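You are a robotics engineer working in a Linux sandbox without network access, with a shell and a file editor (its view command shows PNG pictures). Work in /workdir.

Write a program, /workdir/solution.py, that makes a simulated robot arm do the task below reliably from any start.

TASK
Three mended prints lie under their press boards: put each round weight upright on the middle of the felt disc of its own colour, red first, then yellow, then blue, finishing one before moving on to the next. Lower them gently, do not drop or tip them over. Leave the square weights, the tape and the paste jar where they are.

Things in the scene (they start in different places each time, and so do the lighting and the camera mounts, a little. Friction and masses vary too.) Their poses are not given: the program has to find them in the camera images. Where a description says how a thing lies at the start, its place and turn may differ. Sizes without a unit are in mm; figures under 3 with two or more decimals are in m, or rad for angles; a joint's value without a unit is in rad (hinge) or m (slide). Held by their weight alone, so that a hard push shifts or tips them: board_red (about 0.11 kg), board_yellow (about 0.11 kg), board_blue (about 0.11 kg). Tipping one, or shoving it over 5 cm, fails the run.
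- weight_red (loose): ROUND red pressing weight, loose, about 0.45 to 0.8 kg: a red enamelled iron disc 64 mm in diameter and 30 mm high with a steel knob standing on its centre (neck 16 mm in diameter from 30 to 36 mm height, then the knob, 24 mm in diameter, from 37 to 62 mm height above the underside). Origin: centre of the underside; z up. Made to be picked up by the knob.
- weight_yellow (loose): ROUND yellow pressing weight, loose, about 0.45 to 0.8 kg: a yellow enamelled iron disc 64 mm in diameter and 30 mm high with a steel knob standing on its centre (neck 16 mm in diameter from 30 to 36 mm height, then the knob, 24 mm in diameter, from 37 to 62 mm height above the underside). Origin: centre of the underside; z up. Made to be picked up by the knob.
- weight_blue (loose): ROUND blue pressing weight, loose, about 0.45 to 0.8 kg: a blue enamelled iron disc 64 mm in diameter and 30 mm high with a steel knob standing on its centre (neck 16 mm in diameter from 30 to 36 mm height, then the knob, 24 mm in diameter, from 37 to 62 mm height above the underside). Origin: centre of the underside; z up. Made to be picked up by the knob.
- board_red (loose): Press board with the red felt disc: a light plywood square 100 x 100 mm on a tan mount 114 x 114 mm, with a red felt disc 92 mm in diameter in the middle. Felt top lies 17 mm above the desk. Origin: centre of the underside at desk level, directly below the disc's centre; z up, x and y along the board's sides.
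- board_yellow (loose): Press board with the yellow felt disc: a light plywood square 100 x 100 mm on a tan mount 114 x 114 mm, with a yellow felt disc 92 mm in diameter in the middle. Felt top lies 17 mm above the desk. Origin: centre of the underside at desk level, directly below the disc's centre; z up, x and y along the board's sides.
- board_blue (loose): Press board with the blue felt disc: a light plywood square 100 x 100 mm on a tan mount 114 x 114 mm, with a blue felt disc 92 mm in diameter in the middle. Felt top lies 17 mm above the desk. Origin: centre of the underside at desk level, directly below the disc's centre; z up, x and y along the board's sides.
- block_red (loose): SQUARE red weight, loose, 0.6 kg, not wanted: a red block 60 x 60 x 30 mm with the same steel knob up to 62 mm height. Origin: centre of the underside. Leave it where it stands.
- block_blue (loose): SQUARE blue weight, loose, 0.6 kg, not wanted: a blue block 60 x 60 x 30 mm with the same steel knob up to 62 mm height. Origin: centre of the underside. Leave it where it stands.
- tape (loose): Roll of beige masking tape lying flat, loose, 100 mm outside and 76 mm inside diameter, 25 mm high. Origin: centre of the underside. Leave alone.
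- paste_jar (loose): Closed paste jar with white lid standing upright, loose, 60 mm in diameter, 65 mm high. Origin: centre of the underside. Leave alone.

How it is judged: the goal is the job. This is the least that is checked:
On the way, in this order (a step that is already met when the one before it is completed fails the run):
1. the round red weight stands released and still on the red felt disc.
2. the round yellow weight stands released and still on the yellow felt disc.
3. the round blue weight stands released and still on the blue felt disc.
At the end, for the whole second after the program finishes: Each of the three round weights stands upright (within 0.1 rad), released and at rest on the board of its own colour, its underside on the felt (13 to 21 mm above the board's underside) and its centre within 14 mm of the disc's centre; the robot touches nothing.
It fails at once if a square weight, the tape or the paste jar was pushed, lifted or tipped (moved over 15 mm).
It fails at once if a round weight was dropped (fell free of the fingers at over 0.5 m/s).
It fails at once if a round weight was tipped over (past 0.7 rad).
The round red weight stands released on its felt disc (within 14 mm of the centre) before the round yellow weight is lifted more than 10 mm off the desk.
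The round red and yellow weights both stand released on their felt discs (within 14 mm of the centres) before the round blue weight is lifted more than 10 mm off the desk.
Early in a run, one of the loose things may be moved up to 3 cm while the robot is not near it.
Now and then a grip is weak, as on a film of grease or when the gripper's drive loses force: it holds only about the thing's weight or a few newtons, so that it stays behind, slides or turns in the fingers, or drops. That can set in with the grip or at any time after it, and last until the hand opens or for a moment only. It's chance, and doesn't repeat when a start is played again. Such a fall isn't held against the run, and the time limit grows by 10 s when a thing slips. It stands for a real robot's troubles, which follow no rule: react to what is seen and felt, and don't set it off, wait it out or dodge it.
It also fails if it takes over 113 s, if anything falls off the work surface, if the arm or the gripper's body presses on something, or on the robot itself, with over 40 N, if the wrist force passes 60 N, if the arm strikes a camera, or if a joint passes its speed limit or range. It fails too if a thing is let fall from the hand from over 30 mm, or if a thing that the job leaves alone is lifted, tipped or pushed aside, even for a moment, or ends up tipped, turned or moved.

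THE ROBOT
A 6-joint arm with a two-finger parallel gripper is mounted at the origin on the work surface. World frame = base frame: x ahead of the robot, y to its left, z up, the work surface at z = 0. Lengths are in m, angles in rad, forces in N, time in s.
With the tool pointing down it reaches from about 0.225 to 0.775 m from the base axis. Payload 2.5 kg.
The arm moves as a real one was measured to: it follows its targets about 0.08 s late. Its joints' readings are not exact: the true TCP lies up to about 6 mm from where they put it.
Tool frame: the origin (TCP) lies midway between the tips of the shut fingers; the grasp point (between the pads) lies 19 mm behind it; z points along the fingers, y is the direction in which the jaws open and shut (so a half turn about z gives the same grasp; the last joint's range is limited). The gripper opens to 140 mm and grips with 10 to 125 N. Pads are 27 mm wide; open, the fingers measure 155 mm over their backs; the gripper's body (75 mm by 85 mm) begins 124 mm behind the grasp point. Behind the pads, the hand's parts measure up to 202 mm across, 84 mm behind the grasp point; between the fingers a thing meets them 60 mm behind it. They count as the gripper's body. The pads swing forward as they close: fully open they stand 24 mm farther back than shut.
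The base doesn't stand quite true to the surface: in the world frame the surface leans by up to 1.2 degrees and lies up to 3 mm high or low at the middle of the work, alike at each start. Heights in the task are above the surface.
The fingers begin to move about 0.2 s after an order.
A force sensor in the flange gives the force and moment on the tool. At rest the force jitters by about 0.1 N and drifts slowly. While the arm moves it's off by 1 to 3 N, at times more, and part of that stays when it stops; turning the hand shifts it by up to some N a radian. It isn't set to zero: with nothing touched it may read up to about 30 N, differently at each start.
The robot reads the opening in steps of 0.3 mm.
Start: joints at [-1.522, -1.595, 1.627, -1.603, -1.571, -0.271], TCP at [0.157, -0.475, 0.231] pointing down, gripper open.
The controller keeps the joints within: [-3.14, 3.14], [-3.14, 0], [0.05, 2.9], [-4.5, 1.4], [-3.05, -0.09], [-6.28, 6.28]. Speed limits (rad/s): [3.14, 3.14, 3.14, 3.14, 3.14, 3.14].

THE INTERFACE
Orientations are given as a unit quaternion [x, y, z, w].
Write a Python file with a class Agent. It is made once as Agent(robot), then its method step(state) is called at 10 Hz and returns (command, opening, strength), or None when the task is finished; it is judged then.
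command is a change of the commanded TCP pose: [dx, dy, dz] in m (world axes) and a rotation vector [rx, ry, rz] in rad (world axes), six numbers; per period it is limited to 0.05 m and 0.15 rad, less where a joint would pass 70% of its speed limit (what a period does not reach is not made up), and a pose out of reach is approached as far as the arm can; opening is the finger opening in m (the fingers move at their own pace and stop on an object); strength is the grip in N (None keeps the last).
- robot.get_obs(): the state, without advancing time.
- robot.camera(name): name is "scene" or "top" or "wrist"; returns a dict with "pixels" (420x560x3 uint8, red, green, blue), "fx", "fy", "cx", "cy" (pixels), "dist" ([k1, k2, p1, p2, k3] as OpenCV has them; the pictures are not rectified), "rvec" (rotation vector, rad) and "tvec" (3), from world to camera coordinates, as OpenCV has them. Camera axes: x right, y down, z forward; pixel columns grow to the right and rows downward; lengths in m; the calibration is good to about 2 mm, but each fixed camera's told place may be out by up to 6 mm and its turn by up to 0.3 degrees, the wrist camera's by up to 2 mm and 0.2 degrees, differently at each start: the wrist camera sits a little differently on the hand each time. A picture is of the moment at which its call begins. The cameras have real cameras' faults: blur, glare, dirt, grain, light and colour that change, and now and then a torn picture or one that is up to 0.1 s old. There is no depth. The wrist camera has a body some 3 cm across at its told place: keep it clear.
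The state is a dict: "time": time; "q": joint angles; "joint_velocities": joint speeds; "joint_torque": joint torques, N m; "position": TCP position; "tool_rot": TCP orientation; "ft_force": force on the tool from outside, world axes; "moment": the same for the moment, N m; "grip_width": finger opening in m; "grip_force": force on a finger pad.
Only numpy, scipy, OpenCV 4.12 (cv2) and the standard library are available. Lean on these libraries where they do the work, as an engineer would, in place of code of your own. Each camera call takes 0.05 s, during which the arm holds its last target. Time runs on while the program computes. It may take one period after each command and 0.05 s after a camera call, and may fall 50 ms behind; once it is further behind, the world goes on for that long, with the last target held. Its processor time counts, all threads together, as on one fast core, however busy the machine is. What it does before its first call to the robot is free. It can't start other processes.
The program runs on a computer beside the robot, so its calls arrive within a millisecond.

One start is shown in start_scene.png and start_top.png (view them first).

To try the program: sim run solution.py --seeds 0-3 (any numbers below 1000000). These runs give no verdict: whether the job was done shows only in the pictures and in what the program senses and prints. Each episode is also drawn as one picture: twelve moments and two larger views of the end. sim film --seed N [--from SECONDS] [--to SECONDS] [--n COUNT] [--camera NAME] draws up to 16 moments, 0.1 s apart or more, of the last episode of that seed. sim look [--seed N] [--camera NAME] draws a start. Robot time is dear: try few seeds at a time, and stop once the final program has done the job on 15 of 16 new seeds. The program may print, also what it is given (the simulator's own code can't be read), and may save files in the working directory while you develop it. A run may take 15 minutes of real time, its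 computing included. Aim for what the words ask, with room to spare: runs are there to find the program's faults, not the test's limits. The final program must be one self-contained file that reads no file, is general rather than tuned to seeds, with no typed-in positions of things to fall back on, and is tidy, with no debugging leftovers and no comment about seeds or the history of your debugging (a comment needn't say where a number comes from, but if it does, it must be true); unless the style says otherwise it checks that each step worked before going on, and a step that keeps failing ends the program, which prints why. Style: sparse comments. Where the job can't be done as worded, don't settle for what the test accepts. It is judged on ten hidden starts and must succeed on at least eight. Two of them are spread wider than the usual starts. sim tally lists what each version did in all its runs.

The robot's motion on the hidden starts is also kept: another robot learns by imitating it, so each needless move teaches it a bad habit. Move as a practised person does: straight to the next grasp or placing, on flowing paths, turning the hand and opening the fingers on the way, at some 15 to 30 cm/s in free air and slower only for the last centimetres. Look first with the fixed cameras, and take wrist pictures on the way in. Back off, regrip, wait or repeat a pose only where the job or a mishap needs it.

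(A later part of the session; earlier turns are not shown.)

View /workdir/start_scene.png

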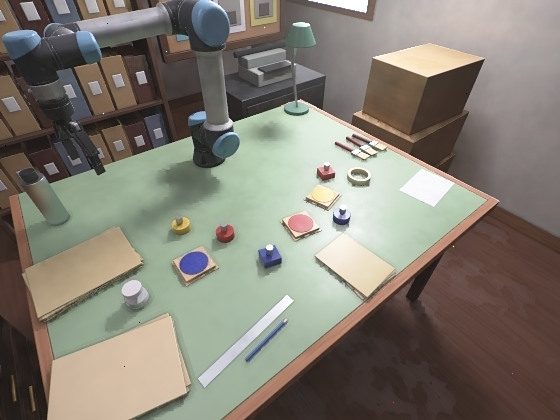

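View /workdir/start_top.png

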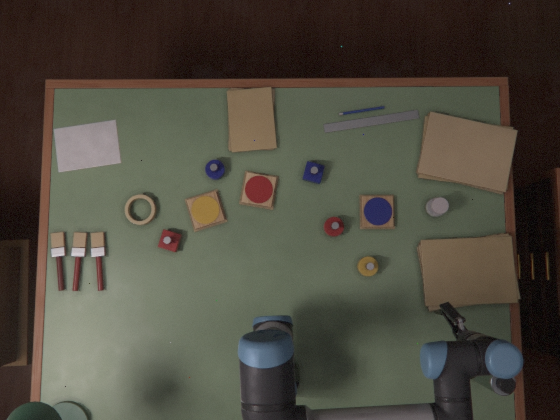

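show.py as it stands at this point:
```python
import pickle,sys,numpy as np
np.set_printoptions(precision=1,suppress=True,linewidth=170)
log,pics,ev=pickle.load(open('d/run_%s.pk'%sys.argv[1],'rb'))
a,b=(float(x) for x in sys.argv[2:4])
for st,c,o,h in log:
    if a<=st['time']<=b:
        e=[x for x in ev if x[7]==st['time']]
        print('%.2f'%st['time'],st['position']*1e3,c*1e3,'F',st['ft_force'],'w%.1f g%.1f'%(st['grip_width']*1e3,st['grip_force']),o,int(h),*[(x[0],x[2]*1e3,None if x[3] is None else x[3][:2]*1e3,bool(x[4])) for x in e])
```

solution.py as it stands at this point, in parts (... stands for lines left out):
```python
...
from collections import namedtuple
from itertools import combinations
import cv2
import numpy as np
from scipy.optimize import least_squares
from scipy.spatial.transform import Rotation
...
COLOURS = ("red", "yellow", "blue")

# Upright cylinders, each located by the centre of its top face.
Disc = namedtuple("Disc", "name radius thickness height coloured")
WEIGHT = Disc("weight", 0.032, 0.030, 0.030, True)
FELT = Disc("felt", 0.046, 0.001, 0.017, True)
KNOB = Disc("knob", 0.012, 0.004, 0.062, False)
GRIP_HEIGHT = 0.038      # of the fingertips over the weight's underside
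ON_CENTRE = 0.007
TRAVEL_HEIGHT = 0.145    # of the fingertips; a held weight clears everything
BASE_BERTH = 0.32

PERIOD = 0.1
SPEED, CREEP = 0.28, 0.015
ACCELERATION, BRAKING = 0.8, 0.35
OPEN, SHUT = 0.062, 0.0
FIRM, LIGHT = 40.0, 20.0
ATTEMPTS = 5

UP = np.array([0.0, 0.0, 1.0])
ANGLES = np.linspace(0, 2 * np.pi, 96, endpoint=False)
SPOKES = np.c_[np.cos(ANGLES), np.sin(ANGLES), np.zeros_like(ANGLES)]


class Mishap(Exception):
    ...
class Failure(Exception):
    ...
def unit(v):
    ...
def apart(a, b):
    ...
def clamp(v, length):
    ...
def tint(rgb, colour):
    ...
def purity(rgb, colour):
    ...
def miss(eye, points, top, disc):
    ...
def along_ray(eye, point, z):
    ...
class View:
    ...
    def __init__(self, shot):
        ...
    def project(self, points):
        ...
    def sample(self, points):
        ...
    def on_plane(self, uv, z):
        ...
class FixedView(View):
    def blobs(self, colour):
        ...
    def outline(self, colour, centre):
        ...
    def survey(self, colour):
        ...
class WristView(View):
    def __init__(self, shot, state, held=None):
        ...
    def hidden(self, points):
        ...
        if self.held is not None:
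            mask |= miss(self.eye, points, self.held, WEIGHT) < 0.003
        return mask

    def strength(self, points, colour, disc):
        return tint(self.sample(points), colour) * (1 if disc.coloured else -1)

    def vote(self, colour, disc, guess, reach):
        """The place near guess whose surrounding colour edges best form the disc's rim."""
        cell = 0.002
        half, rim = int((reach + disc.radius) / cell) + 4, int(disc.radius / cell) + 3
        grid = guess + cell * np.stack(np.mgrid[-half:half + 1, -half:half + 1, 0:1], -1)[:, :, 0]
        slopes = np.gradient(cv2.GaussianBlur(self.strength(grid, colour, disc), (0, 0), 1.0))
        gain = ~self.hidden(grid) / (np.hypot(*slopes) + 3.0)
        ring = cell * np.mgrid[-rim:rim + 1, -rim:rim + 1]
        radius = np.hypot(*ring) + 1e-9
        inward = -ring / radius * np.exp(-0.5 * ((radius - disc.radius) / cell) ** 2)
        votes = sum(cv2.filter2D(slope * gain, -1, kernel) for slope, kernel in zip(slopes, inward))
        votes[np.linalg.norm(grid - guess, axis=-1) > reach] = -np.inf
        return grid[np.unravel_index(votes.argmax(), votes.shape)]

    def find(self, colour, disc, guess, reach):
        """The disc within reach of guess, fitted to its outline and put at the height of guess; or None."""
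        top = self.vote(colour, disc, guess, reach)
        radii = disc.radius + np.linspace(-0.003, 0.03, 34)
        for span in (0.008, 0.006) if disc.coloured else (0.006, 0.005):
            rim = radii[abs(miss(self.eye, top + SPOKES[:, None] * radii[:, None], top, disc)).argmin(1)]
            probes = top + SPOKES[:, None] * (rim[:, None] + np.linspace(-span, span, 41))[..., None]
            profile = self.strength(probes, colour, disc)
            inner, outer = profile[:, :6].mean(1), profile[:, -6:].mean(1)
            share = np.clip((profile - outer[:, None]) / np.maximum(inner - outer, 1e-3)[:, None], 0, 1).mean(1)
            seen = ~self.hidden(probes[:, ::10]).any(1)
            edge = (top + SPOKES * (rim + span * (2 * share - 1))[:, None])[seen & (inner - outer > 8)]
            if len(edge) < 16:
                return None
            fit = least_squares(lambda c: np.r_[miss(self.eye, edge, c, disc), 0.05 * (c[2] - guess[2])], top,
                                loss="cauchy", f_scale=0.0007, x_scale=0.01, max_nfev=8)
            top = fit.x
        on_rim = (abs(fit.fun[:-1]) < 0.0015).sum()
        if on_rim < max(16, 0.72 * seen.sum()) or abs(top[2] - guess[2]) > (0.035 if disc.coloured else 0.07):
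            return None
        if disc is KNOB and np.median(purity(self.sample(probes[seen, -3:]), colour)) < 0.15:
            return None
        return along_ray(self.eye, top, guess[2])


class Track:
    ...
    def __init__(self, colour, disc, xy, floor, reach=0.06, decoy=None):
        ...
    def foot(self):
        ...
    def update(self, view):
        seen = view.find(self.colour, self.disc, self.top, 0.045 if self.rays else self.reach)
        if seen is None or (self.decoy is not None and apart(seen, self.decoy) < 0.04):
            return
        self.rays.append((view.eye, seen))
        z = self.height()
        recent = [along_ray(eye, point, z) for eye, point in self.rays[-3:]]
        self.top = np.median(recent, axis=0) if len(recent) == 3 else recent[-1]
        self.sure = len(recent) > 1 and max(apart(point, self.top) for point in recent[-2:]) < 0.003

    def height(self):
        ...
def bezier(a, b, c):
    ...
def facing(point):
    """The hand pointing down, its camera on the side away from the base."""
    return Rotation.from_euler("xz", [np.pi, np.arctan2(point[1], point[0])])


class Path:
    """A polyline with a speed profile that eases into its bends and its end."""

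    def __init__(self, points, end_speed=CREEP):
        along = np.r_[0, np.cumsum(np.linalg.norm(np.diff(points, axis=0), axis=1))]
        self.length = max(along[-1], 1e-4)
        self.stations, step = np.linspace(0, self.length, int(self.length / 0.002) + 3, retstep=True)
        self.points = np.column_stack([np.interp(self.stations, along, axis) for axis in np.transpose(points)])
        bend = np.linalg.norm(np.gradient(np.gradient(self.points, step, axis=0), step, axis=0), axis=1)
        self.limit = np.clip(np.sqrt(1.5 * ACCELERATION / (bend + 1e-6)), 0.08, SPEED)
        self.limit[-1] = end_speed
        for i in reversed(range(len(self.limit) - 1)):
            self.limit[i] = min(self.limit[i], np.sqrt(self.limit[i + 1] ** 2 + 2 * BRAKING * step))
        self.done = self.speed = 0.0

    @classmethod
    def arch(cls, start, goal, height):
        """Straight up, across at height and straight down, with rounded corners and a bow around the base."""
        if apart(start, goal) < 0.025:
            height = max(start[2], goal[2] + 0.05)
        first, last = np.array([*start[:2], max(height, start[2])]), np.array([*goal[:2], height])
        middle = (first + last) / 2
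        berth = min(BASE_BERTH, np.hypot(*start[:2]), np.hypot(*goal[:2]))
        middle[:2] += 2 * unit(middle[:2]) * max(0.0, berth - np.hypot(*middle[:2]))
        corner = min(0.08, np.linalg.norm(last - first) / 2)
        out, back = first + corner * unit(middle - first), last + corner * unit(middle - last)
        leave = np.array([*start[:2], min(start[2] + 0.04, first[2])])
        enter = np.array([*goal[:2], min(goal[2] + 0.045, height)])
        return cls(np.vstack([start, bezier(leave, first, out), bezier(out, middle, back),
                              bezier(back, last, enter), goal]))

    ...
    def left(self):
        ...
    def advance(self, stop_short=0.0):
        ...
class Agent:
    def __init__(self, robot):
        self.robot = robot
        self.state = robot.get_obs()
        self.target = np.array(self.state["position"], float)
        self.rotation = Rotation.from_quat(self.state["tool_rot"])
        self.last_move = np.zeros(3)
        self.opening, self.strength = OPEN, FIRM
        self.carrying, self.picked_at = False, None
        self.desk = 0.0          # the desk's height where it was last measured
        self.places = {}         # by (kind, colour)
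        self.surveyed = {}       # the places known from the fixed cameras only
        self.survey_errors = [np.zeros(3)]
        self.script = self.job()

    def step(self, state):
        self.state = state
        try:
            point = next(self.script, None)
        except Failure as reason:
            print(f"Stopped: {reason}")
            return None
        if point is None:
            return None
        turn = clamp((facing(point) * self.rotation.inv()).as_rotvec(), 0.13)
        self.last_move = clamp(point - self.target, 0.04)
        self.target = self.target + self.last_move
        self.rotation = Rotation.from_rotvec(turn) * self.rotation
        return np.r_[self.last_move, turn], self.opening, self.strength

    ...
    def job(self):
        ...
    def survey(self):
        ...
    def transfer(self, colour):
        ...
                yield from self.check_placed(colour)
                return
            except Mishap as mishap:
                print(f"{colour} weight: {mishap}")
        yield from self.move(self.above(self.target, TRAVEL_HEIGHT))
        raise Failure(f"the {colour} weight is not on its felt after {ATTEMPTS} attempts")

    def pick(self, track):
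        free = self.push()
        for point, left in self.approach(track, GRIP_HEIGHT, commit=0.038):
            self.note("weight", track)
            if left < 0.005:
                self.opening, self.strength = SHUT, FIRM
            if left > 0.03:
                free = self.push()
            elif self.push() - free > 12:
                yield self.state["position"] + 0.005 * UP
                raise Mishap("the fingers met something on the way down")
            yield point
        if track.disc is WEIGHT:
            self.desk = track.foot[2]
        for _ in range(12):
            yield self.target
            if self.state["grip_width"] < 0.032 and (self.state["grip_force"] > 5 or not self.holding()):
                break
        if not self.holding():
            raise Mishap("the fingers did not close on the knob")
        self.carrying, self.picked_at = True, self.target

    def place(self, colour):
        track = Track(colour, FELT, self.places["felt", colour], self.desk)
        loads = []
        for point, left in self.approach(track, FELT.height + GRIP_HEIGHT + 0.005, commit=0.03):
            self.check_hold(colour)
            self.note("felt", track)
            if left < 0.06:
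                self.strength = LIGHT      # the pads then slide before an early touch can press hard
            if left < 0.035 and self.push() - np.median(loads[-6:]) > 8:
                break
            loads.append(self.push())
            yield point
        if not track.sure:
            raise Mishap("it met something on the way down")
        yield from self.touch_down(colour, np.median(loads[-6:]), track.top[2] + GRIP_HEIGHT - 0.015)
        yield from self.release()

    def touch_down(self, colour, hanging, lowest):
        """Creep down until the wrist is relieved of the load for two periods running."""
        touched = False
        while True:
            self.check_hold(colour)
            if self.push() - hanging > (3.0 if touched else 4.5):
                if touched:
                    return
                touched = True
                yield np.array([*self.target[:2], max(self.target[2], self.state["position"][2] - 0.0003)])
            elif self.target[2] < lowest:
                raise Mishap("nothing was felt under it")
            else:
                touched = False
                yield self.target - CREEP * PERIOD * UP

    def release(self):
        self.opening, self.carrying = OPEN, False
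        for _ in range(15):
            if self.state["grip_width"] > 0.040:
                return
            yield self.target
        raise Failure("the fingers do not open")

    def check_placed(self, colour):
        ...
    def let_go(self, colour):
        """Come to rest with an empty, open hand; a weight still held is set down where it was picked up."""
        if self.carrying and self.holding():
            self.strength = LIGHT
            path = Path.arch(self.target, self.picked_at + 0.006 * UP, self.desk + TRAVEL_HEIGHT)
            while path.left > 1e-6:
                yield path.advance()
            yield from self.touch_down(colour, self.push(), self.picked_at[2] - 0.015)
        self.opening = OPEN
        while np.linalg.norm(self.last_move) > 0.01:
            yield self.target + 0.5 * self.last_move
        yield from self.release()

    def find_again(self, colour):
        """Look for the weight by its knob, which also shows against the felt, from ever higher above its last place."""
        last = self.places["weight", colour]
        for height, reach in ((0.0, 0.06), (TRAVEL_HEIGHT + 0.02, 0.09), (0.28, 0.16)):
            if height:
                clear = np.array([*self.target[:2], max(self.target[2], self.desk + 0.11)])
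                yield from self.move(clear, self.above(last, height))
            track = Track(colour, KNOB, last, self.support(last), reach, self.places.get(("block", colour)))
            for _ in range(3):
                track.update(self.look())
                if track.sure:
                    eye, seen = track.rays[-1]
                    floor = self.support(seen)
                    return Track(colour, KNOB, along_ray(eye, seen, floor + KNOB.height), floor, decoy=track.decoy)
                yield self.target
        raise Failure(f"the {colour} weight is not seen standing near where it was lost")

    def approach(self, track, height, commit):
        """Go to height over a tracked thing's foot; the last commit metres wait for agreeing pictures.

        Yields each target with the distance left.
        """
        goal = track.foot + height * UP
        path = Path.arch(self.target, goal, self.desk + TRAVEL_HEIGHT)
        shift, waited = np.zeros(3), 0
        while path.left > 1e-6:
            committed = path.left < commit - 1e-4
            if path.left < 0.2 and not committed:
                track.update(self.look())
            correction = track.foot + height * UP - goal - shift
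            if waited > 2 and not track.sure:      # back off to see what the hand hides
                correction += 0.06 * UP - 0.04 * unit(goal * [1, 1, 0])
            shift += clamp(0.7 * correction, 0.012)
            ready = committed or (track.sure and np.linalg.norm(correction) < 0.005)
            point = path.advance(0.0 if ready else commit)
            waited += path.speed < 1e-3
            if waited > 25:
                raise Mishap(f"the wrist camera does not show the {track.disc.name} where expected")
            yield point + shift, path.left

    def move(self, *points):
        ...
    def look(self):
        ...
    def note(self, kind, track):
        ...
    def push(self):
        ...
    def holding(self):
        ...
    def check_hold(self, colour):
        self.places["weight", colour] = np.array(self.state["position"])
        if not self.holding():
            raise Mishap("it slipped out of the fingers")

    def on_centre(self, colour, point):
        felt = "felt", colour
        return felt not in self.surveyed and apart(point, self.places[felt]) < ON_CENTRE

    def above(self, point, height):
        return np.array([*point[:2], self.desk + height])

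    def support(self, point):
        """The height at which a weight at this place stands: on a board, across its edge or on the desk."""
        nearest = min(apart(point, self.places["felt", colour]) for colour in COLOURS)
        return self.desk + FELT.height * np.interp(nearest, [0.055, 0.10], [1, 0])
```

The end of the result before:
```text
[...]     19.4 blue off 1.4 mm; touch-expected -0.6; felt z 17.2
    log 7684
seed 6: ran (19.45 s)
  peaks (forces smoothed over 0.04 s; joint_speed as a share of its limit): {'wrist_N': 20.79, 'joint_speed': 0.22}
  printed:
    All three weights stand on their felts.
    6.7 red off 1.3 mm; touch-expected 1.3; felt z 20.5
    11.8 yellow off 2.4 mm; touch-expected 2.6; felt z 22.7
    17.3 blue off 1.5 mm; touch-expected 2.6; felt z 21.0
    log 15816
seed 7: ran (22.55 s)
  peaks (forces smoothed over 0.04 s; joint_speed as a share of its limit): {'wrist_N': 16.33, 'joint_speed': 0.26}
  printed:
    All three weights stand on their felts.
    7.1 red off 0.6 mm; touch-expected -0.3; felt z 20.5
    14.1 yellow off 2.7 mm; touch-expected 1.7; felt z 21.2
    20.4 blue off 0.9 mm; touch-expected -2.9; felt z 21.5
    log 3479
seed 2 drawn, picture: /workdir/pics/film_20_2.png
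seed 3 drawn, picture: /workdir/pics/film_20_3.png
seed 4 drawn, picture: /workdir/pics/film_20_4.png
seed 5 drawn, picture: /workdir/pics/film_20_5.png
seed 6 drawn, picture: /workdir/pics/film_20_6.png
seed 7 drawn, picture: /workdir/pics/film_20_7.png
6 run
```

```bash
cd /workdir; python3 show.py 8413 9 14.6;echo; python3 show.py 10662 9.8 13.2
```

View /workdir/pics/film_20_4.png

```text
9.05 [455.2 -66.3 147.6] [471.9 -20.  147.6] F [-18.5  -2.8  -4.9] w62.0 g0.0 0.062 0
9.15 [464.9 -40.  147.7] [481.6   6.2 147.6] F [-16.2  -3.1  -4.1] w62.0 g0.0 0.062 0
9.25 [474.5 -13.8 147.7] [491.2  32.5 147.6] F [-15.9  -3.8  -7.2] w62.0 g0.0 0.062 0
9.35 [484.2  12.5 147.7] [499.1  60.2 147.2] F [-16.4  -2.4  -4.6] w62.0 g0.0 0.062 0 ('yellow', array([521.9, 124.8,  32.6]), array([521.9, 124.8]), False)
9.50 [493.8  40.9 147.5] [508.6  86.  142.9] F [-16.9  -5.1  -6.6] w62.0 g0.0 0.062 0 ('yellow', array([522.6, 124.2,  33.2]), array([522.6, 124.4]), True)
9.65 [502.3  67.9 146. ] [516.3 107.  131.4] F [-16.7  -5.2  -4.7] w62.0 g0.0 0.062 0 ('yellow', array([522.7, 124.2,  33.3]), array([523.4, 124.1]), True)
9.80 [511.4  92.3 139.6] [521.5 119.7 112.6] F [-15.5  -5.9  -3.4] w62.0 g0.0 0.062 0 ('yellow', array([523.3, 124.1,  33.1]), array([523.7, 124. ]), True)
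9.95 [518.3 110.7 125.8] [523.4 123.8  92.4] F [-16.7  -4.6  -4.2] w62.0 g0.0 0.062 0 ('yellow', array([523.6, 124. ,  32.9]), array([523.7, 124. ]), True)
10.10 [522.5 120.9 106.6] [523.6 124.   75.5] F [-16.6  -1.8  -4.9] w62.0 g0.0 0.062 0 ('yellow', array([523.7, 124. ,  33. ]), array([523.7, 123.8]), True)
10.25 [523.7 123.9  87.4] [523.7 124.   61.9] F [-15.5  -1.4  -4.6] w62.0 g0.0 0.062 0
10.35 [523.7 124.   72.3] [523.7 124.   51.9] F [-16.   -1.8  -7.5] w62.0 g0.0 0.062 0
10.45 [523.5 124.   59.6] [523.7 124.   45.3] F [-16.1  -1.6  -6.4] w62.0 g0.0 0.0 0
10.55 [523.5 124.   50.4] [523.7 124.   42.5] F [-16.3  -2.2  -6.2] w62.0 g0.0 0.0 0
10.65 [523.5 124.   44.8] [523.7 124.   41. ] F [-16.1  -3.   -6.4] w62.0 g0.0 0.0 0
10.75 [523.6 124.   42.2] [523.7 124.   41. ] F [-16.5  -2.6  -6.7] w39.8 g0.0 0.0 0
10.85 [523.9 124.1  41.5] [523.7 124.   49. ] F [-18.8  -1.4   3.9] w21.4 g39.9 0.0 1
10.95 [523.1 124.   43.2] [523.7 124.   65. ] F [-15.7  -2.2 -12.6] w21.4 g39.1 0.0 1
11.05 [523.1 123.9  52.9] [523.7 123.7  89. ] F [-16.5  -1.1  -9.4] w21.1 g39.0 0.0 1
11.15 [523.1 123.8  70.6] [524.5 117.  114.8] F [-15.2  -2.5 -12.3] w20.8 g43.6 0.0 1
11.25 [523.7 121.7  94.9] [526.4 101.9 133.1] F [-16.4  -1.  -12.5] w20.8 g43.6 0.0 1
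11.35 [525.2 112.9 118.5] [529.5  77.3 144.4] F [-17.5  -1.  -11.4] w20.8 g43.7 0.0 1
11.45 [527.5  95.4 135.3] [533.   49.8 148. ] F [-14.8   0.7 -10.9] w20.8 g43.7 0.0 1
11.55 [530.7  70.5 144.6] [536.5  22.  148. ] F [-16.4  -0.9 -10.7] w20.8 g43.7 0.0 1
11.65 [534.   43.  147.5] [540.   -5.8 148. ] F [-15.6  -1.3 -11. ] w20.8 g43.7 0.0 1
11.75 [537.3  15.3 147.7] [543.5 -33.5 148. ] F [-15.7  -1.  -11.9] w20.8 g43.7 0.0 1
11.85 [540.8 -12.5 147.6] [547.  -61.3 148. ] F [-16.9  -3.6 -10.2] w20.8 g43.7 0.0 1
11.95 [544.3 -40.2 147.6] [550.4 -89.1 148. ] F [-17.4  -2.8  -9.2] w20.8 g43.7 0.0 1
12.05 [547.7 -68.  147.6] [ 553.9 -116.9  148. ] F [-17.3  -3.5 -11.1] w20.8 g43.7 0.0 1
12.15 [551.2 -95.8 147.6] [ 560.6 -147.2  148. ] F [-17.5  -2.7 -10.5] w20.8 g43.7 0.0 1 ('yellow', array([ 575.2, -253.8,   20. ]), array([ 575.2, -253.8]), False)
12.30 [ 555.8 -125.8  147.6] [ 564.6 -175.8  148. ] F [-19.4   0.5 -12.4] w20.8 g43.7 0.0 1 ('yellow', array([ 574.6, -253.8,   20. ]), array([ 574.6, -253.8]), True)
12.45 [ 561.6 -155.5  147.6] [ 568.2 -203.7  146.3] F [-17.3   0.2 -11.7] w20.8 g43.7 0.0 1 ('yellow', array([ 574.6, -253.8,   20. ]), array([ 573.9, -254. ]), True)
12.60 [ 565.6 -183.9  147.1] [ 570.7 -227.9  140.3] F [-17.8   1.8 -11.1] w20.8 g43.7 0.0 1 ('yellow', array([ 573.8, -254.2,   19.3]), array([ 573.6, -254.8]), True)
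12.75 [ 568.9 -210.8  144.1] [ 572.4 -246.4  128.4] F [-19.1   0.1  -9.9] w20.8 g43.7 0.0 1 ('yellow', array([ 573.2, -255. ,   18.3]), array([ 572.8, -255.3]), True)
12.90 [ 571.2 -233.3  136.3] [ 572.8 -254.7  111.7] F [-17.3  -1.7  -8.3] w20.8 g43.7 0.0 1 ('yellow', array([ 572.6, -255.2,   18.4]), array([ 571.7, -255.2]), True)
13.05 [ 572.5 -248.9  122.9] [ 572.1 -255.2   94.9] F [-17.8  -1.5  -7.6] w20.8 g43.7 0.0 1 ('yellow', array([ 571.8, -255.2,   18.7]), array([ 570.6, -254.9]), True)
13.20 [ 572.5 -254.9  106.2] [ 571.2 -255.    81.9] F [-16.3  -2.   -8.9] w20.8 g43.7 0.0 1 ('yellow', array([ 570.8, -254.9,   19. ]), array([ 570.5, -254.7]), True)
13.35 [ 571.6 -255.    90.4] [ 570.9 -254.9   72.1] F [-18.9  -2.1  -8.5] w20.8 g43.7 0.0 1
13.45 [ 570.8 -254.8   79.1] [ 570.8 -254.9   65.9] F [-17.3  -2.5 -10.8] w20.8 g43.7 0.0 1
13.55 [ 570.4 -254.6   70.2] [ 570.8 -254.9   63.4] F [-17.5  -2.8 -11.5] w20.8 g43.6 0.0 1
13.65 [ 570.9 -254.9   66.2] [ 570.8 -254.9   65.9] F [-25.9   4.7  24. ] w20.8 g46.8 0.0 1
13.75 [ 571.3 -255.2   66.3] [ 570.8 -254.9   65.9] F [-22.2   1.5  11.4] w20.8 g45.7 0.062 0
13.85 [ 571.2 -255.1   66.5] [ 570.8 -254.9   65.9] F [-16.7  -1.7  -1.6] w20.8 g44.5 0.062 0
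13.95 [ 571.2 -255.1   66.5] [ 570.8 -254.9   65.9] F [-16.6  -1.5  -0.6] w20.8 g44.6 0.062 0
14.05 [ 570.8 -254.9   65.9] [ 570.8 -254.9   73.9] F [-17.3  -2.5  -5.4] w43.1 g0.0 0.062 0
14.20 [ 570.5 -254.8   68.1] [ 570.8 -254.9   89.9] F [-17.7  -2.9  -6.7] w62.0 g0.0 0.062 0
14.30 [ 570.5 -254.7   78. ] [ 570.6 -254.3  112.8] F [-18.6  -2.3  -8.1] w62.0 g0.0 0.062 0
14.40 [ 570.6 -254.6   95.6] [ 567.7 -246.2  129.7] F [-16.1  -4.1  -7.3] w62.0 g0.0 0.062 0
14.50 [ 569.8 -252.1  116.6] [ 560.8 -226.7  141.7] F [-17.6  -4.7  -3.5] w62.0 g0.0 0.062 0
14.60 [ 565.9 -240.9  132.3] [ 551.7 -200.9  147. ] F [-17.6  -5.1  -5.5] w62.0 g0.0 0.062 0

9.85 [622.  110.1 122.9] [628.8 102.2  89.5] F [ -1.1  -4.1 -22.9] w62.0 g0.0 0.062 0 ('yellow', array([628.6, 102.1,  34.8]), array([628. , 101.8]), True)
10.00 [628.  103.7 103. ] [628.3 101.9  73.5] F [ -2.1  -4.1 -21. ] w62.0 g0.0 0.062 0 ('yellow', array([628.1, 101.8,  35. ]), array([627.8, 101.7]), True)
10.15 [628.9 102.1  84.8] [628.2 101.9  60.9] F [ -1.6  -4.9 -23.3] w62.0 g0.0 0.062 0
10.25 [628.3 101.9  70.6] [628.1 101.8  51.8] F [ -1.3  -6.2 -24.4] w62.0 g0.0 0.062 0
10.35 [628.  101.8  58.8] [628.1 101.8  46.2] F [ -1.3  -4.8 -24.9] w62.0 g0.0 0.0 0
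10.45 [628.  101.8  50.5] [628.1 101.8  44.2] F [ -1.2  -4.5 -24.7] w62.0 g0.0 0.0 0
10.55 [628.  101.8  45.8] [628.1 101.8  43. ] F [ -0.9  -4.7 -24.5] w62.0 g0.0 0.0 0
10.65 [628.  101.8  43.9] [628.1 101.8  43. ] F [ -0.3  -4.4 -24.5] w39.8 g0.0 0.0 0
10.75 [628.3 101.9  43.4] [628.1 101.8  51. ] F [ -1.   -4.3 -17.9] w21.4 g40.3 0.0 1
10.85 [627.5 101.9  45. ] [628.1 101.8  67. ] F [ -2.2  -5.7 -31.6] w21.4 g39.1 0.0 1
10.95 [627.5 101.9  54.7] [627.9 101.6  91. ] F [ -0.6  -4.9 -28.8] w20.8 g39.0 0.0 1
11.05 [627.9 101.7  73.1] [627.8 101.5 103. ] F [ -1.3  -3.5 -24. ] w2.2 g0.0 0.062 1
11.15 [628.3 101.6  93.4] [627.7 101.4 109. ] F [ -1.1  -3.7 -23.7] w0.0 g0.0 0.062 1
11.25 [628.1 101.5 104.4] [627.7 101.4 109. ] F [ -2.   -4.6 -24.1] w0.0 g0.0 0.062 0
11.35 [628.  101.4 108.9] [627.7 101.4 109. ] F [ -1.2  -5.2 -24.3] w22.2 g0.0 0.062 0
11.45 [627.8 101.4 109.1] [627.7 101.4 109. ] F [ -1.5  -5.3 -24.7] w47.3 g0.0 0.062 0 ('yellow', array([628.8, 100.4,  67. ]), array([628.8, 100.4]), False)
11.60 [627.7 101.4 109. ] [628.4 100.6 101.7] F [ -1.4  -5.1 -24.8] w62.0 g0.0 0.062 0 ('yellow', array([628.5, 100.5,  67. ]), array([628.5, 100.5]), True) ('yellow', array([628.5, 100.5,  67. ]), array([628.5, 100.5]), False)
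11.80 [628.1 101.2 106.9] [628.4 100.5  85.7] F [ -1.4  -4.3 -22.6] w62.0 g0.0 0.062 0 ('yellow', array([628.4, 100.5,  67. ]), array([628.4, 100.5]), True)
11.95 [628.9 100.5  97.1] [628.4 100.5  70. ] F [ -0.2  -4.5 -20.7] w62.0 g0.0 0.062 0 ('yellow', array([628.4, 100.5,  67. ]), array([628.2, 100.6]), True)
12.10 [628.7 100.5  81.1] [628.4 100.5  58.3] F [ -1.2  -3.9 -23.3] w62.0 g0.0 0.062 0
12.20 [628.4 100.5  67.4] [628.4 100.5  50. ] F [ -0.5  -5.8 -24.6] w62.0 g0.0 0.062 0
12.30 [628.2 100.5  56.4] [628.4 100.5  45.3] F [ -0.5  -4.7 -24.1] w62.0 g0.0 0.0 0
12.40 [628.2 100.5  49. ] [628.4 100.5  43.8] F [ -1.2  -4.3 -24.1] w62.0 g0.0 0.0 0
12.50 [628.2 100.5  45. ] [628.4 100.5  43. ] F [ -0.5  -5.6 -25.1] w62.0 g0.0 0.0 0
12.60 [628.3 100.5  43.6] [628.4 100.5  43. ] F [ -1.4  -5.2 -24.9] w39.8 g0.0 0.0 0
12.70 [628.6 100.6  43.4] [628.4 100.5  51. ] F [ -1.2  -5.2 -17.6] w21.4 g40.6 0.0 1
12.80 [627.8 100.5  45. ] [628.4 100.5  67. ] F [ -1.9  -4.4 -31.6] w21.4 g39.5 0.0 1
12.90 [627.5 100.6  54.5] [628.1 100.3  91. ] F [ -1.7  -4.3 -31.8] w21.4 g39.5 0.0 1
13.00 [627.6 100.5  72.4] [623.4  95.7 116.5] F [ -1.4  -5.4 -32.4] w21.4 g39.5 0.0 1
13.10 [626.4  98.9  96.6] [612.8  85.3 134.6] F [  0.7  -3.3 -30.4] w21.4 g39.5 0.0 1
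13.20 [620.5  92.8 120.1] [595.3  68.2 146.1] F [  0.5  -4.2 -29.7] w21.4 g39.6 0.0 1
```

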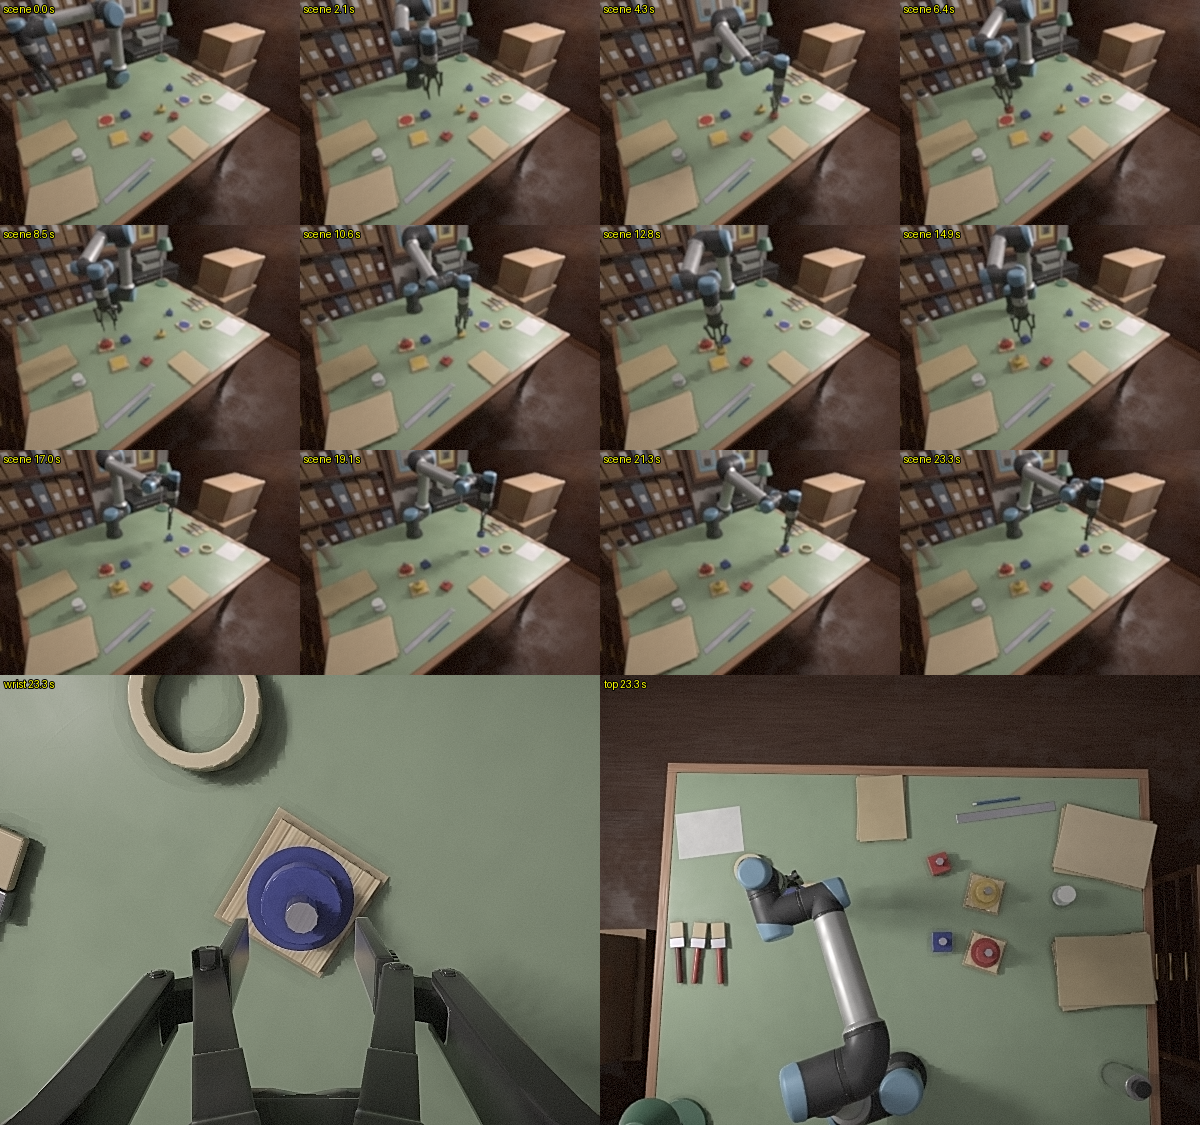

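```bash
cd /workdir; python3 - <<'E'
s=open('solution.py').read()
def rep(a,b):
    global s
    assert s.count(a)==1,a
    s=s.replace(a,b)
rep("FIRM, LIGHT = 40.0, 20.0\n","GRIP = 20.0              # ample for the load, yet the pads slide before a touch can press hard\n")
rep("SPEED, CREEP = 0.28, 0.015","SPEED, LOWERING, CREEP = 0.28, 0.04, 0.015")
rep("ON_CENTRE = 0.007\n","LOWER_FROM = 0.018       # allows for a weight that has slid down in the fingers\nON_CENTRE = 0.007\n")
rep("self.opening, self.strength = OPEN, FIRM","self.opening = OPEN")
rep("self.opening, self.strength = SHUT, FIRM","self.opening = SHUT")
rep("self.opening, self.strength\n","self.opening, GRIP\n")
rep("def arch(cls, start, goal, height):","def arch(cls, start, goal, height, end_speed):")
rep("enter), goal]))","enter), goal]), end_speed)")
rep("GRIP_HEIGHT, commit=0.038)","GRIP_HEIGHT, commit=0.038, end_speed=CREEP)")
rep("def approach(self, track, height, commit):","def approach(self, track, height, commit, end_speed):")
rep("goal, self.desk + TRAVEL_HEIGHT)","goal, self.desk + TRAVEL_HEIGHT, end_speed)")
a=s.index("    def place(self");b=s.index("    def release(self")
s=s[:a]+'''    def place(self, colour):
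        track = Track(colour, FELT, self.places["felt", colour], self.desk)
        loads = []
        for point, left in self.approach(track, FELT.height + GRIP_HEIGHT + LOWER_FROM, commit=0.02, end_speed=LOWERING):
            self.check_hold(colour)
            self.note("felt", track)
            if left < 0.02 and self.push() - np.median(loads[-5:]) > 8:
                break
            loads.append(self.push())
            yield point
        if not track.sure:
            raise Mishap("it met something on the way down")
        yield from self.touch_down(colour, track.top[2] + GRIP_HEIGHT, loads)
        yield from self.release()

    def touch_down(self, colour, expected, loads):
        """Lower ever more slowly until the wrist is relieved of the load for two periods running."""
        touched = False
        while True:
            self.check_hold(colour)
            gap = self.target[2] - expected
            if self.push() - np.median(loads[-5:]) > (3.0 if touched else 4.5):
                if touched:
                    return
                touched = True
                yield np.array([*self.target[:2], max(self.target[2], self.state["position"][2] - 0.0003)])
            elif gap < -0.015:
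                raise Mishap("nothing was felt under it")
            else:
                touched = False
                loads.append(self.push())
                yield self.target - np.interp(gap, [0.006, 0.012], [CREEP, LOWERING]) * PERIOD * UP

'''+s[b:]
rep('''            self.strength = LIGHT
            path = Path.arch(self.target, self.picked_at + 0.006 * UP, self.desk + TRAVEL_HEIGHT)
            while path.left > 1e-6:
                yield path.advance()
            yield from self.touch_down(colour, self.push(), self.picked_at[2] - 0.015)
''','''            path = Path.arch(self.target, self.picked_at + LOWER_FROM * UP, self.desk + TRAVEL_HEIGHT, LOWERING)
            loads = []
            while path.left > 1e-6:
                self.check_hold(colour)
                loads.append(self.push())
                yield path.advance()
            yield from self.touch_down(colour, self.picked_at[2], loads)
''')
open('solution.py','w').write(s)
E
cat > drop.py <<'E'

_B=Agent
class Agent(_B):
    dropped={}
    fake=0
    def step(s,st):
        if s.fake: st=dict(st)
        c=_B.step(s,st)
        if c is None: return c
        if s.carrying and not s.fake:
            col=[k for k in COLOURS if ('weight',k) not in s.surveyed][-1]
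            d=apart(s.target,s.places['felt',col])
            if col not in s.dropped and d<{'red':0.16,'yellow':0.055,'blue':0.012}[col] and s.target[2]>0.11:
                s.dropped[col]=1;s.fake=1;_msg.append('drop %s at %.1f'%(col,st['time']))
        if s.fake:
            if not s.carrying or s.opening==OPEN: s.fake=0
            elif s.fake<2: s.fake+=1;return c[0],0.028,c[2]
        return c
E
cat solution.py devtail.py drop.py > dd.py; sim run dd.py --seeds 8-9
```

```text
seed 8: ran (18.9 s)
  peaks (forces smoothed over 0.04 s; joint_speed as a share of its limit): {'wrist_N': 15.08, 'joint_speed': 0.22}
  printed:
    red weight: it slipped out of the fingers
    yellow weight: it slipped out of the fingers
    Stopped: the yellow weight is not seen standing near where it was lost
    drop red at 4.2
    5.3 red off 69.3 mm; touch-expected 89.4; felt z 21.6
    9.5 red off 2.6 mm; touch-expected 6.4; felt z 20.1
    drop yellow at 13.5
    log 23652
seed 9: ran (20.95 s)
  peaks (forces smoothed over 0.04 s; joint_speed as a share of its limit): {'wrist_N': 35.08, 'joint_speed': 0.26}
  printed:
    red weight: it slipped out of the fingers
    yellow weight: it slipped out of the fingers
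    Stopped: the yellow weight is not seen standing near where it was lost
    drop red at 7.0
    8.1 red off 62.5 mm; touch-expected 89.5; felt z 20.9
    11.9 red off 5.1 mm; touch-expected 14.1; felt z 20.7
    drop yellow at 15.6
    log 17272
seed 8 drawn, picture: /workdir/pics/film_22_8.png
seed 9 drawn, picture: /workdir/pics/film_22_9.png
2 run
```

```bash
cd /workdir; python3 show.py 17272 10.8 12.2; cat > sheet.py <<'E'
import pickle,sys,numpy as np,cv2
ims=[]
for a in sys.argv[1:]:
    k,t0,t1,n=a.split(',')
    log,pics,ev=pickle.load(open('d/run_%s.pk'%k,'rb'))
    P=[p for p in pics if p[0]=='wrist' and float(t0)<=p[1]['time']<=float(t1)]
    for i in np.linspace(0,len(P)-1,int(n)).astype(int):
        im=P[i][2]['pixels'][...,::-1].copy();cv2.putText(im,'%s %.2f'%(k,P[i][1]['time']),(5,20),0,.6,(0,0,0),2);ims.append(im)
while len(ims)%4:ims.append(ims[0]*0)
cv2.imwrite('w.png',np.vstack([np.hstack(ims[i:i+4]) for i in range(0,len(ims),4)]))
E
python3 sheet.py 23652,4.8,5.4,1 23652,14,20,3 17272,7.6,8.3,1 17272,16.2,22,3
```

View /workdir/w.png

```text
10.90 [ 595.7 -384.4  111.4] [ 595.3 -384.1   90.1] F [ -8.6  -5.4 -17.3] w22.0 g20.4 0.0 1 ('red', array([ 595.1, -384. ,   20.7]), array([ 594.9, -383.7]), True)
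11.05 [ 595.4 -384.1   97.4] [ 595.2 -384.    81.9] F [ -9.6  -4.  -18.8] w22.0 g20.4 0.0 1
11.15 [ 594.9 -383.8   87.3] [ 595.1 -384.    77.1] F [ -9.5  -4.9 -21. ] w22.0 g20.4 0.0 1
11.25 [ 594.7 -383.6   79.8] [ 595.1 -384.    76.7] F [ -8.7  -4.9 -21. ] w22.0 g20.4 0.0 1
11.35 [ 594.6 -383.6   76.1] [ 595.1 -384.    72.7] F [ -8.9  -4.5 -21.4] w22.0 g20.4 0.0 1
11.45 [ 594.8 -383.7   74.6] [ 595.1 -384.    68.7] F [ -9.5  -4.6 -19.3] w22.0 g20.4 0.0 1
11.55 [ 595.4 -384.3   72.9] [ 595.1 -384.    72.6] F [-15.6   0.6  17.9] w22.0 g23.3 0.0 1
11.65 [ 595.8 -384.7   73.2] [ 595.1 -384.    72.6] F [-12.8  -2.4   6. ] w22.0 g22.4 0.062 0
11.75 [ 595.6 -384.5   73.5] [ 595.1 -384.    72.6] F [-7.4 -6.5 -9.5] w22.0 g21.3 0.062 0
11.85 [ 595.7 -384.5   73.5] [ 595.1 -384.    72.6] F [-7.3 -6.6 -8.5] w22.0 g21.3 0.062 0
11.95 [ 595.1 -384.    72.7] [ 595.1 -384.    80.6] F [ -8.8  -5.4 -13.2] w44.2 g0.0 0.062 0
12.10 [ 594.9 -383.8   74.8] [ 595.1 -384.    96.6] F [ -9.6  -4.2 -14.2] w62.0 g0.0 0.062 0
12.20 [ 594.9 -383.8   84.7] [ 595.1 -383.7  117.1] F [ -9.5  -5.  -14.7] w62.0 g0.0 0.062 0
```

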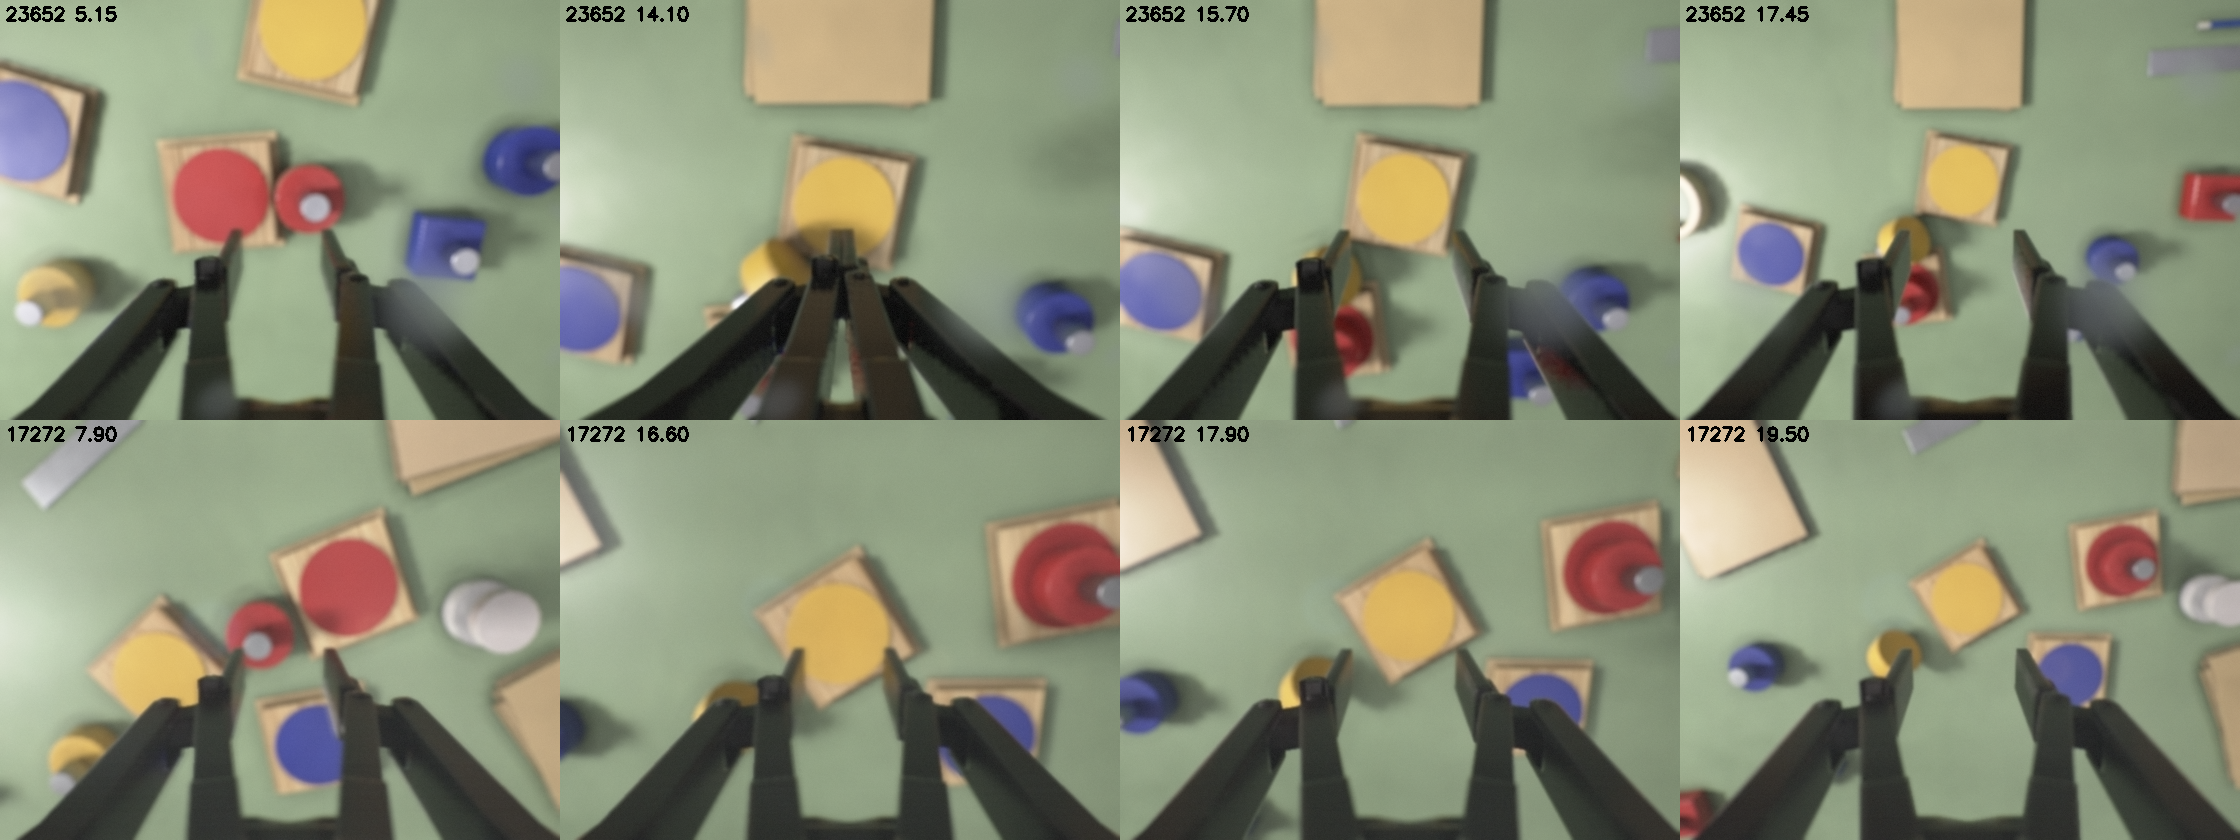

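```bash
cd /workdir; python3 - <<'E'
s=open('solution.py').read()
def rep(a,b):
    global s
    assert s.count(a)==1,a
    s=s.replace(a,b)
rep("OPEN, SHUT = 0.062, 0.0","OPEN, NARROW, SHUT = 0.062, 0.046, 0.0")
rep("def vote(self, colour, disc, guess, reach):","def vote(self, colour, disc, guess, reach, decoy):")
rep('''        return grid[np.unravel''','''        if decoy is not None:
            votes[np.linalg.norm((grid - decoy)[..., :2], axis=-1) < 0.045] = -np.inf
        return grid[np.unravel''')
rep("def find(self, colour, disc, guess, reach):","def find(self, colour, disc, guess, reach, decoy=None):")
rep("self.vote(colour, disc, guess, reach)","self.vote(colour, disc, guess, reach, decoy)")
rep('''else self.reach)
        if seen is None or (self.decoy is not None and apart(seen, self.decoy) < 0.04):''','''else self.reach, self.decoy)
        if seen is None:''')
rep('''        z = self.height()
''','''        z = self.expected_z if self.disc is KNOB else self.height()
''')
a=s.index("    def pick(self");b=s.index("    def place(self")
s=s[:a]+'''    def pick(self, track):
        uncertain_height = track.disc is KNOB and self.near_board(track.top)
        free = self.push()
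        for point, left in self.approach(track, GRIP_HEIGHT, commit=0.038, end_speed=CREEP):
            self.note("weight", track)
            if left > 0.03:
                free = self.push()
            elif self.push() - free > 12:
                yield self.state["position"] + 0.005 * UP
                raise Mishap("the fingers met something on the way down")
            elif uncertain_height:
                self.opening = NARROW
            elif left < 0.005:
                self.opening = SHUT
            yield point
        if uncertain_height:
            yield from self.feel_for_top(track)
        if track.disc is WEIGHT:
            self.desk = track.foot[2]
        self.opening = SHUT
        for _ in range(12):
            yield self.target
            if self.state["grip_width"] < 0.032 and (self.state["grip_force"] > 5 or not self.holding()):
                break
        if not self.holding():
            raise Mishap("the fingers did not close on the knob")
        self.carrying, self.picked_at = True, self.target

    def feel_for_top(self, track):
        """A fallen weight may stand on a board or beside it: sink along the line of sight until the tips touch."""
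        eye, seen = track.rays[-1]
        sight = (seen - eye) / (eye[2] - seen[2])
        free = self.push()
        while self.push() - free < 4:
            if self.target[2] < self.desk + GRIP_HEIGHT:
                return
            yield self.target + CREEP * PERIOD * sight
        yield self.state["position"] - (GRIP_HEIGHT - WEIGHT.height) * sight

'''+s[b:]
rep('''            if left < 0.02 and self.push() - np.median(loads[-5:]) > 8:''','''            if left < 0.002 or (left < 0.02 and self.push() - np.median(loads[-5:]) > 8):''')
a=s.index("    def find_again(self");b=s.index("    def approach(self")
s=s[:a]+'''    def find_again(self, colour):
        """Look for the weight by its knob, which also shows against the felt, from ever farther back."""
        last = self.places["weight", colour]
        for back, height, reach in ((0.0, 0.0, 0.06), (0.09, 0.20, 0.12), (0.15, 0.30, 0.20)):
            if back:
                lookout = unit(last * [1, 1, 0]) * max(np.hypot(*last[:2]) - back, 0.25)
                yield from self.move(self.above(self.target, max(self.target[2] - self.desk, 0.12)),
                                     self.above(lookout, height))
            track = Track(colour, KNOB, last, self.desk, reach, self.places.get(("block", colour)))
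            for _ in range(3):
                track.update(self.look())
                if track.sure:
                    eye, seen = track.rays[-1]
                    floor = self.desk + FELT.height * self.near_board(seen)
                    return Track(colour, KNOB, along_ray(eye, seen, floor + KNOB.height), floor, decoy=track.decoy)
                yield self.target
                if not track.rays and not back:
                    break
        raise Failure(f"the {colour} weight is not seen standing near where it was lost")

'''+s[b:]
rep('''        self.places["weight", colour] = np.array(self.state["position"])
        if not self.holding():
            raise Mishap("it slipped out of the fingers")
''','''        if not self.holding():
            raise Mishap("it slipped out of the fingers")
        self.places["weight", colour] = np.array(self.state["position"])
''')
s=s[:s.index("    def support(self")]+'''    def near_board(self, point):
        return any(apart(point, self.places["felt", colour]) < 0.11 for colour in COLOURS)
'''
rep('''        uncertain_height = track.disc is KNOB and self.near_board(track.top)''','''        uncertain_height = track.disc is KNOB and track.foot[2] > self.desk + FELT.height / 2''')
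open('solution.py','w').write(s)
E
cat solution.py devtail.py drop.py > dd.py; sim run dd.py --seeds 8-10
```

```text
seed 8: ran (32.85 s)
  peaks (forces smoothed over 0.04 s; joint_speed as a share of its limit): {'wrist_N': 18.15, 'joint_speed': 0.22}
  printed:
    red weight: it slipped out of the fingers
    yellow weight: it slipped out of the fingers
    yellow weight: the fingers did not close on the knob
    yellow weight: the fingers did not close on the knob
    yellow weight: the fingers did not close on the knob
    yellow weight: the fingers did not close on the knob
    Stopped: the yellow weight is not on its felt after 5 attempts
    drop red at 4.2
    5.3 red off 68.9 mm; touch-expected 89.4; felt z 21.6
    11.3 red off 1.6 mm; touch-expected -0.7; felt z 20.3
    drop yellow at 15.3
    17.9 yellow off 101.2 mm; touch-expected 145.8; felt z 21.5
    20.6 yellow off 54.5 mm; touch-expected 9.4; felt z 21.5
    24.3 yellow off 43.5 mm; touch-expected 1.6; felt z 21.5
    27.5 yellow off 40.6 mm; touch-expected -0.1; felt z 21.5
    log 23652
seed 9: ran (25.1 s)
  peaks (forces smoothed over 0.04 s; joint_speed as a share of its limit): {'wrist_N': 10.9, 'joint_speed': 0.26}
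  printed:
    red weight: it slipped out of the fingers
    yellow weight: it slipped out of the fingers
    yellow weight: it slipped out of the fingers
    Stopped: the yellow weight is not seen standing near where it was lost
    drop red at 7.0
    8.1 red off 62.0 mm; touch-expected 89.5; felt z 20.9
    14.1 red off 2.8 mm; touch-expected -0.6; felt z 20.8
    17.8 yellow off 119.5 mm; touch-expected 51.2; felt z 17.0
    drop yellow at 19.6
    log 17272
seed 10: ran (22.7 s)
  peaks (forces smoothed over 0.04 s; joint_speed as a share of its limit): {'wrist_N': 8.68, 'joint_speed': 0.22}
  printed:
    red weight: it slipped out of the fingers
    yellow weight: it slipped out of the fingers
    Stopped: the yellow weight is not seen standing near where it was lost
    drop red at 4.7
    5.8 red off 95.7 mm; touch-expected 93.0; felt z 17.0
    11.8 red off 2.4 mm; touch-expected 1.6; felt z 17.6
    drop yellow at 17.2
    log 18213
seed 8 drawn, picture: /workdir/pics/film_25_8.png
seed 9 drawn, picture: /workdir/pics/film_25_9.png
seed 10 drawn, picture: /workdir/pics/film_25_10.png
3 run
```

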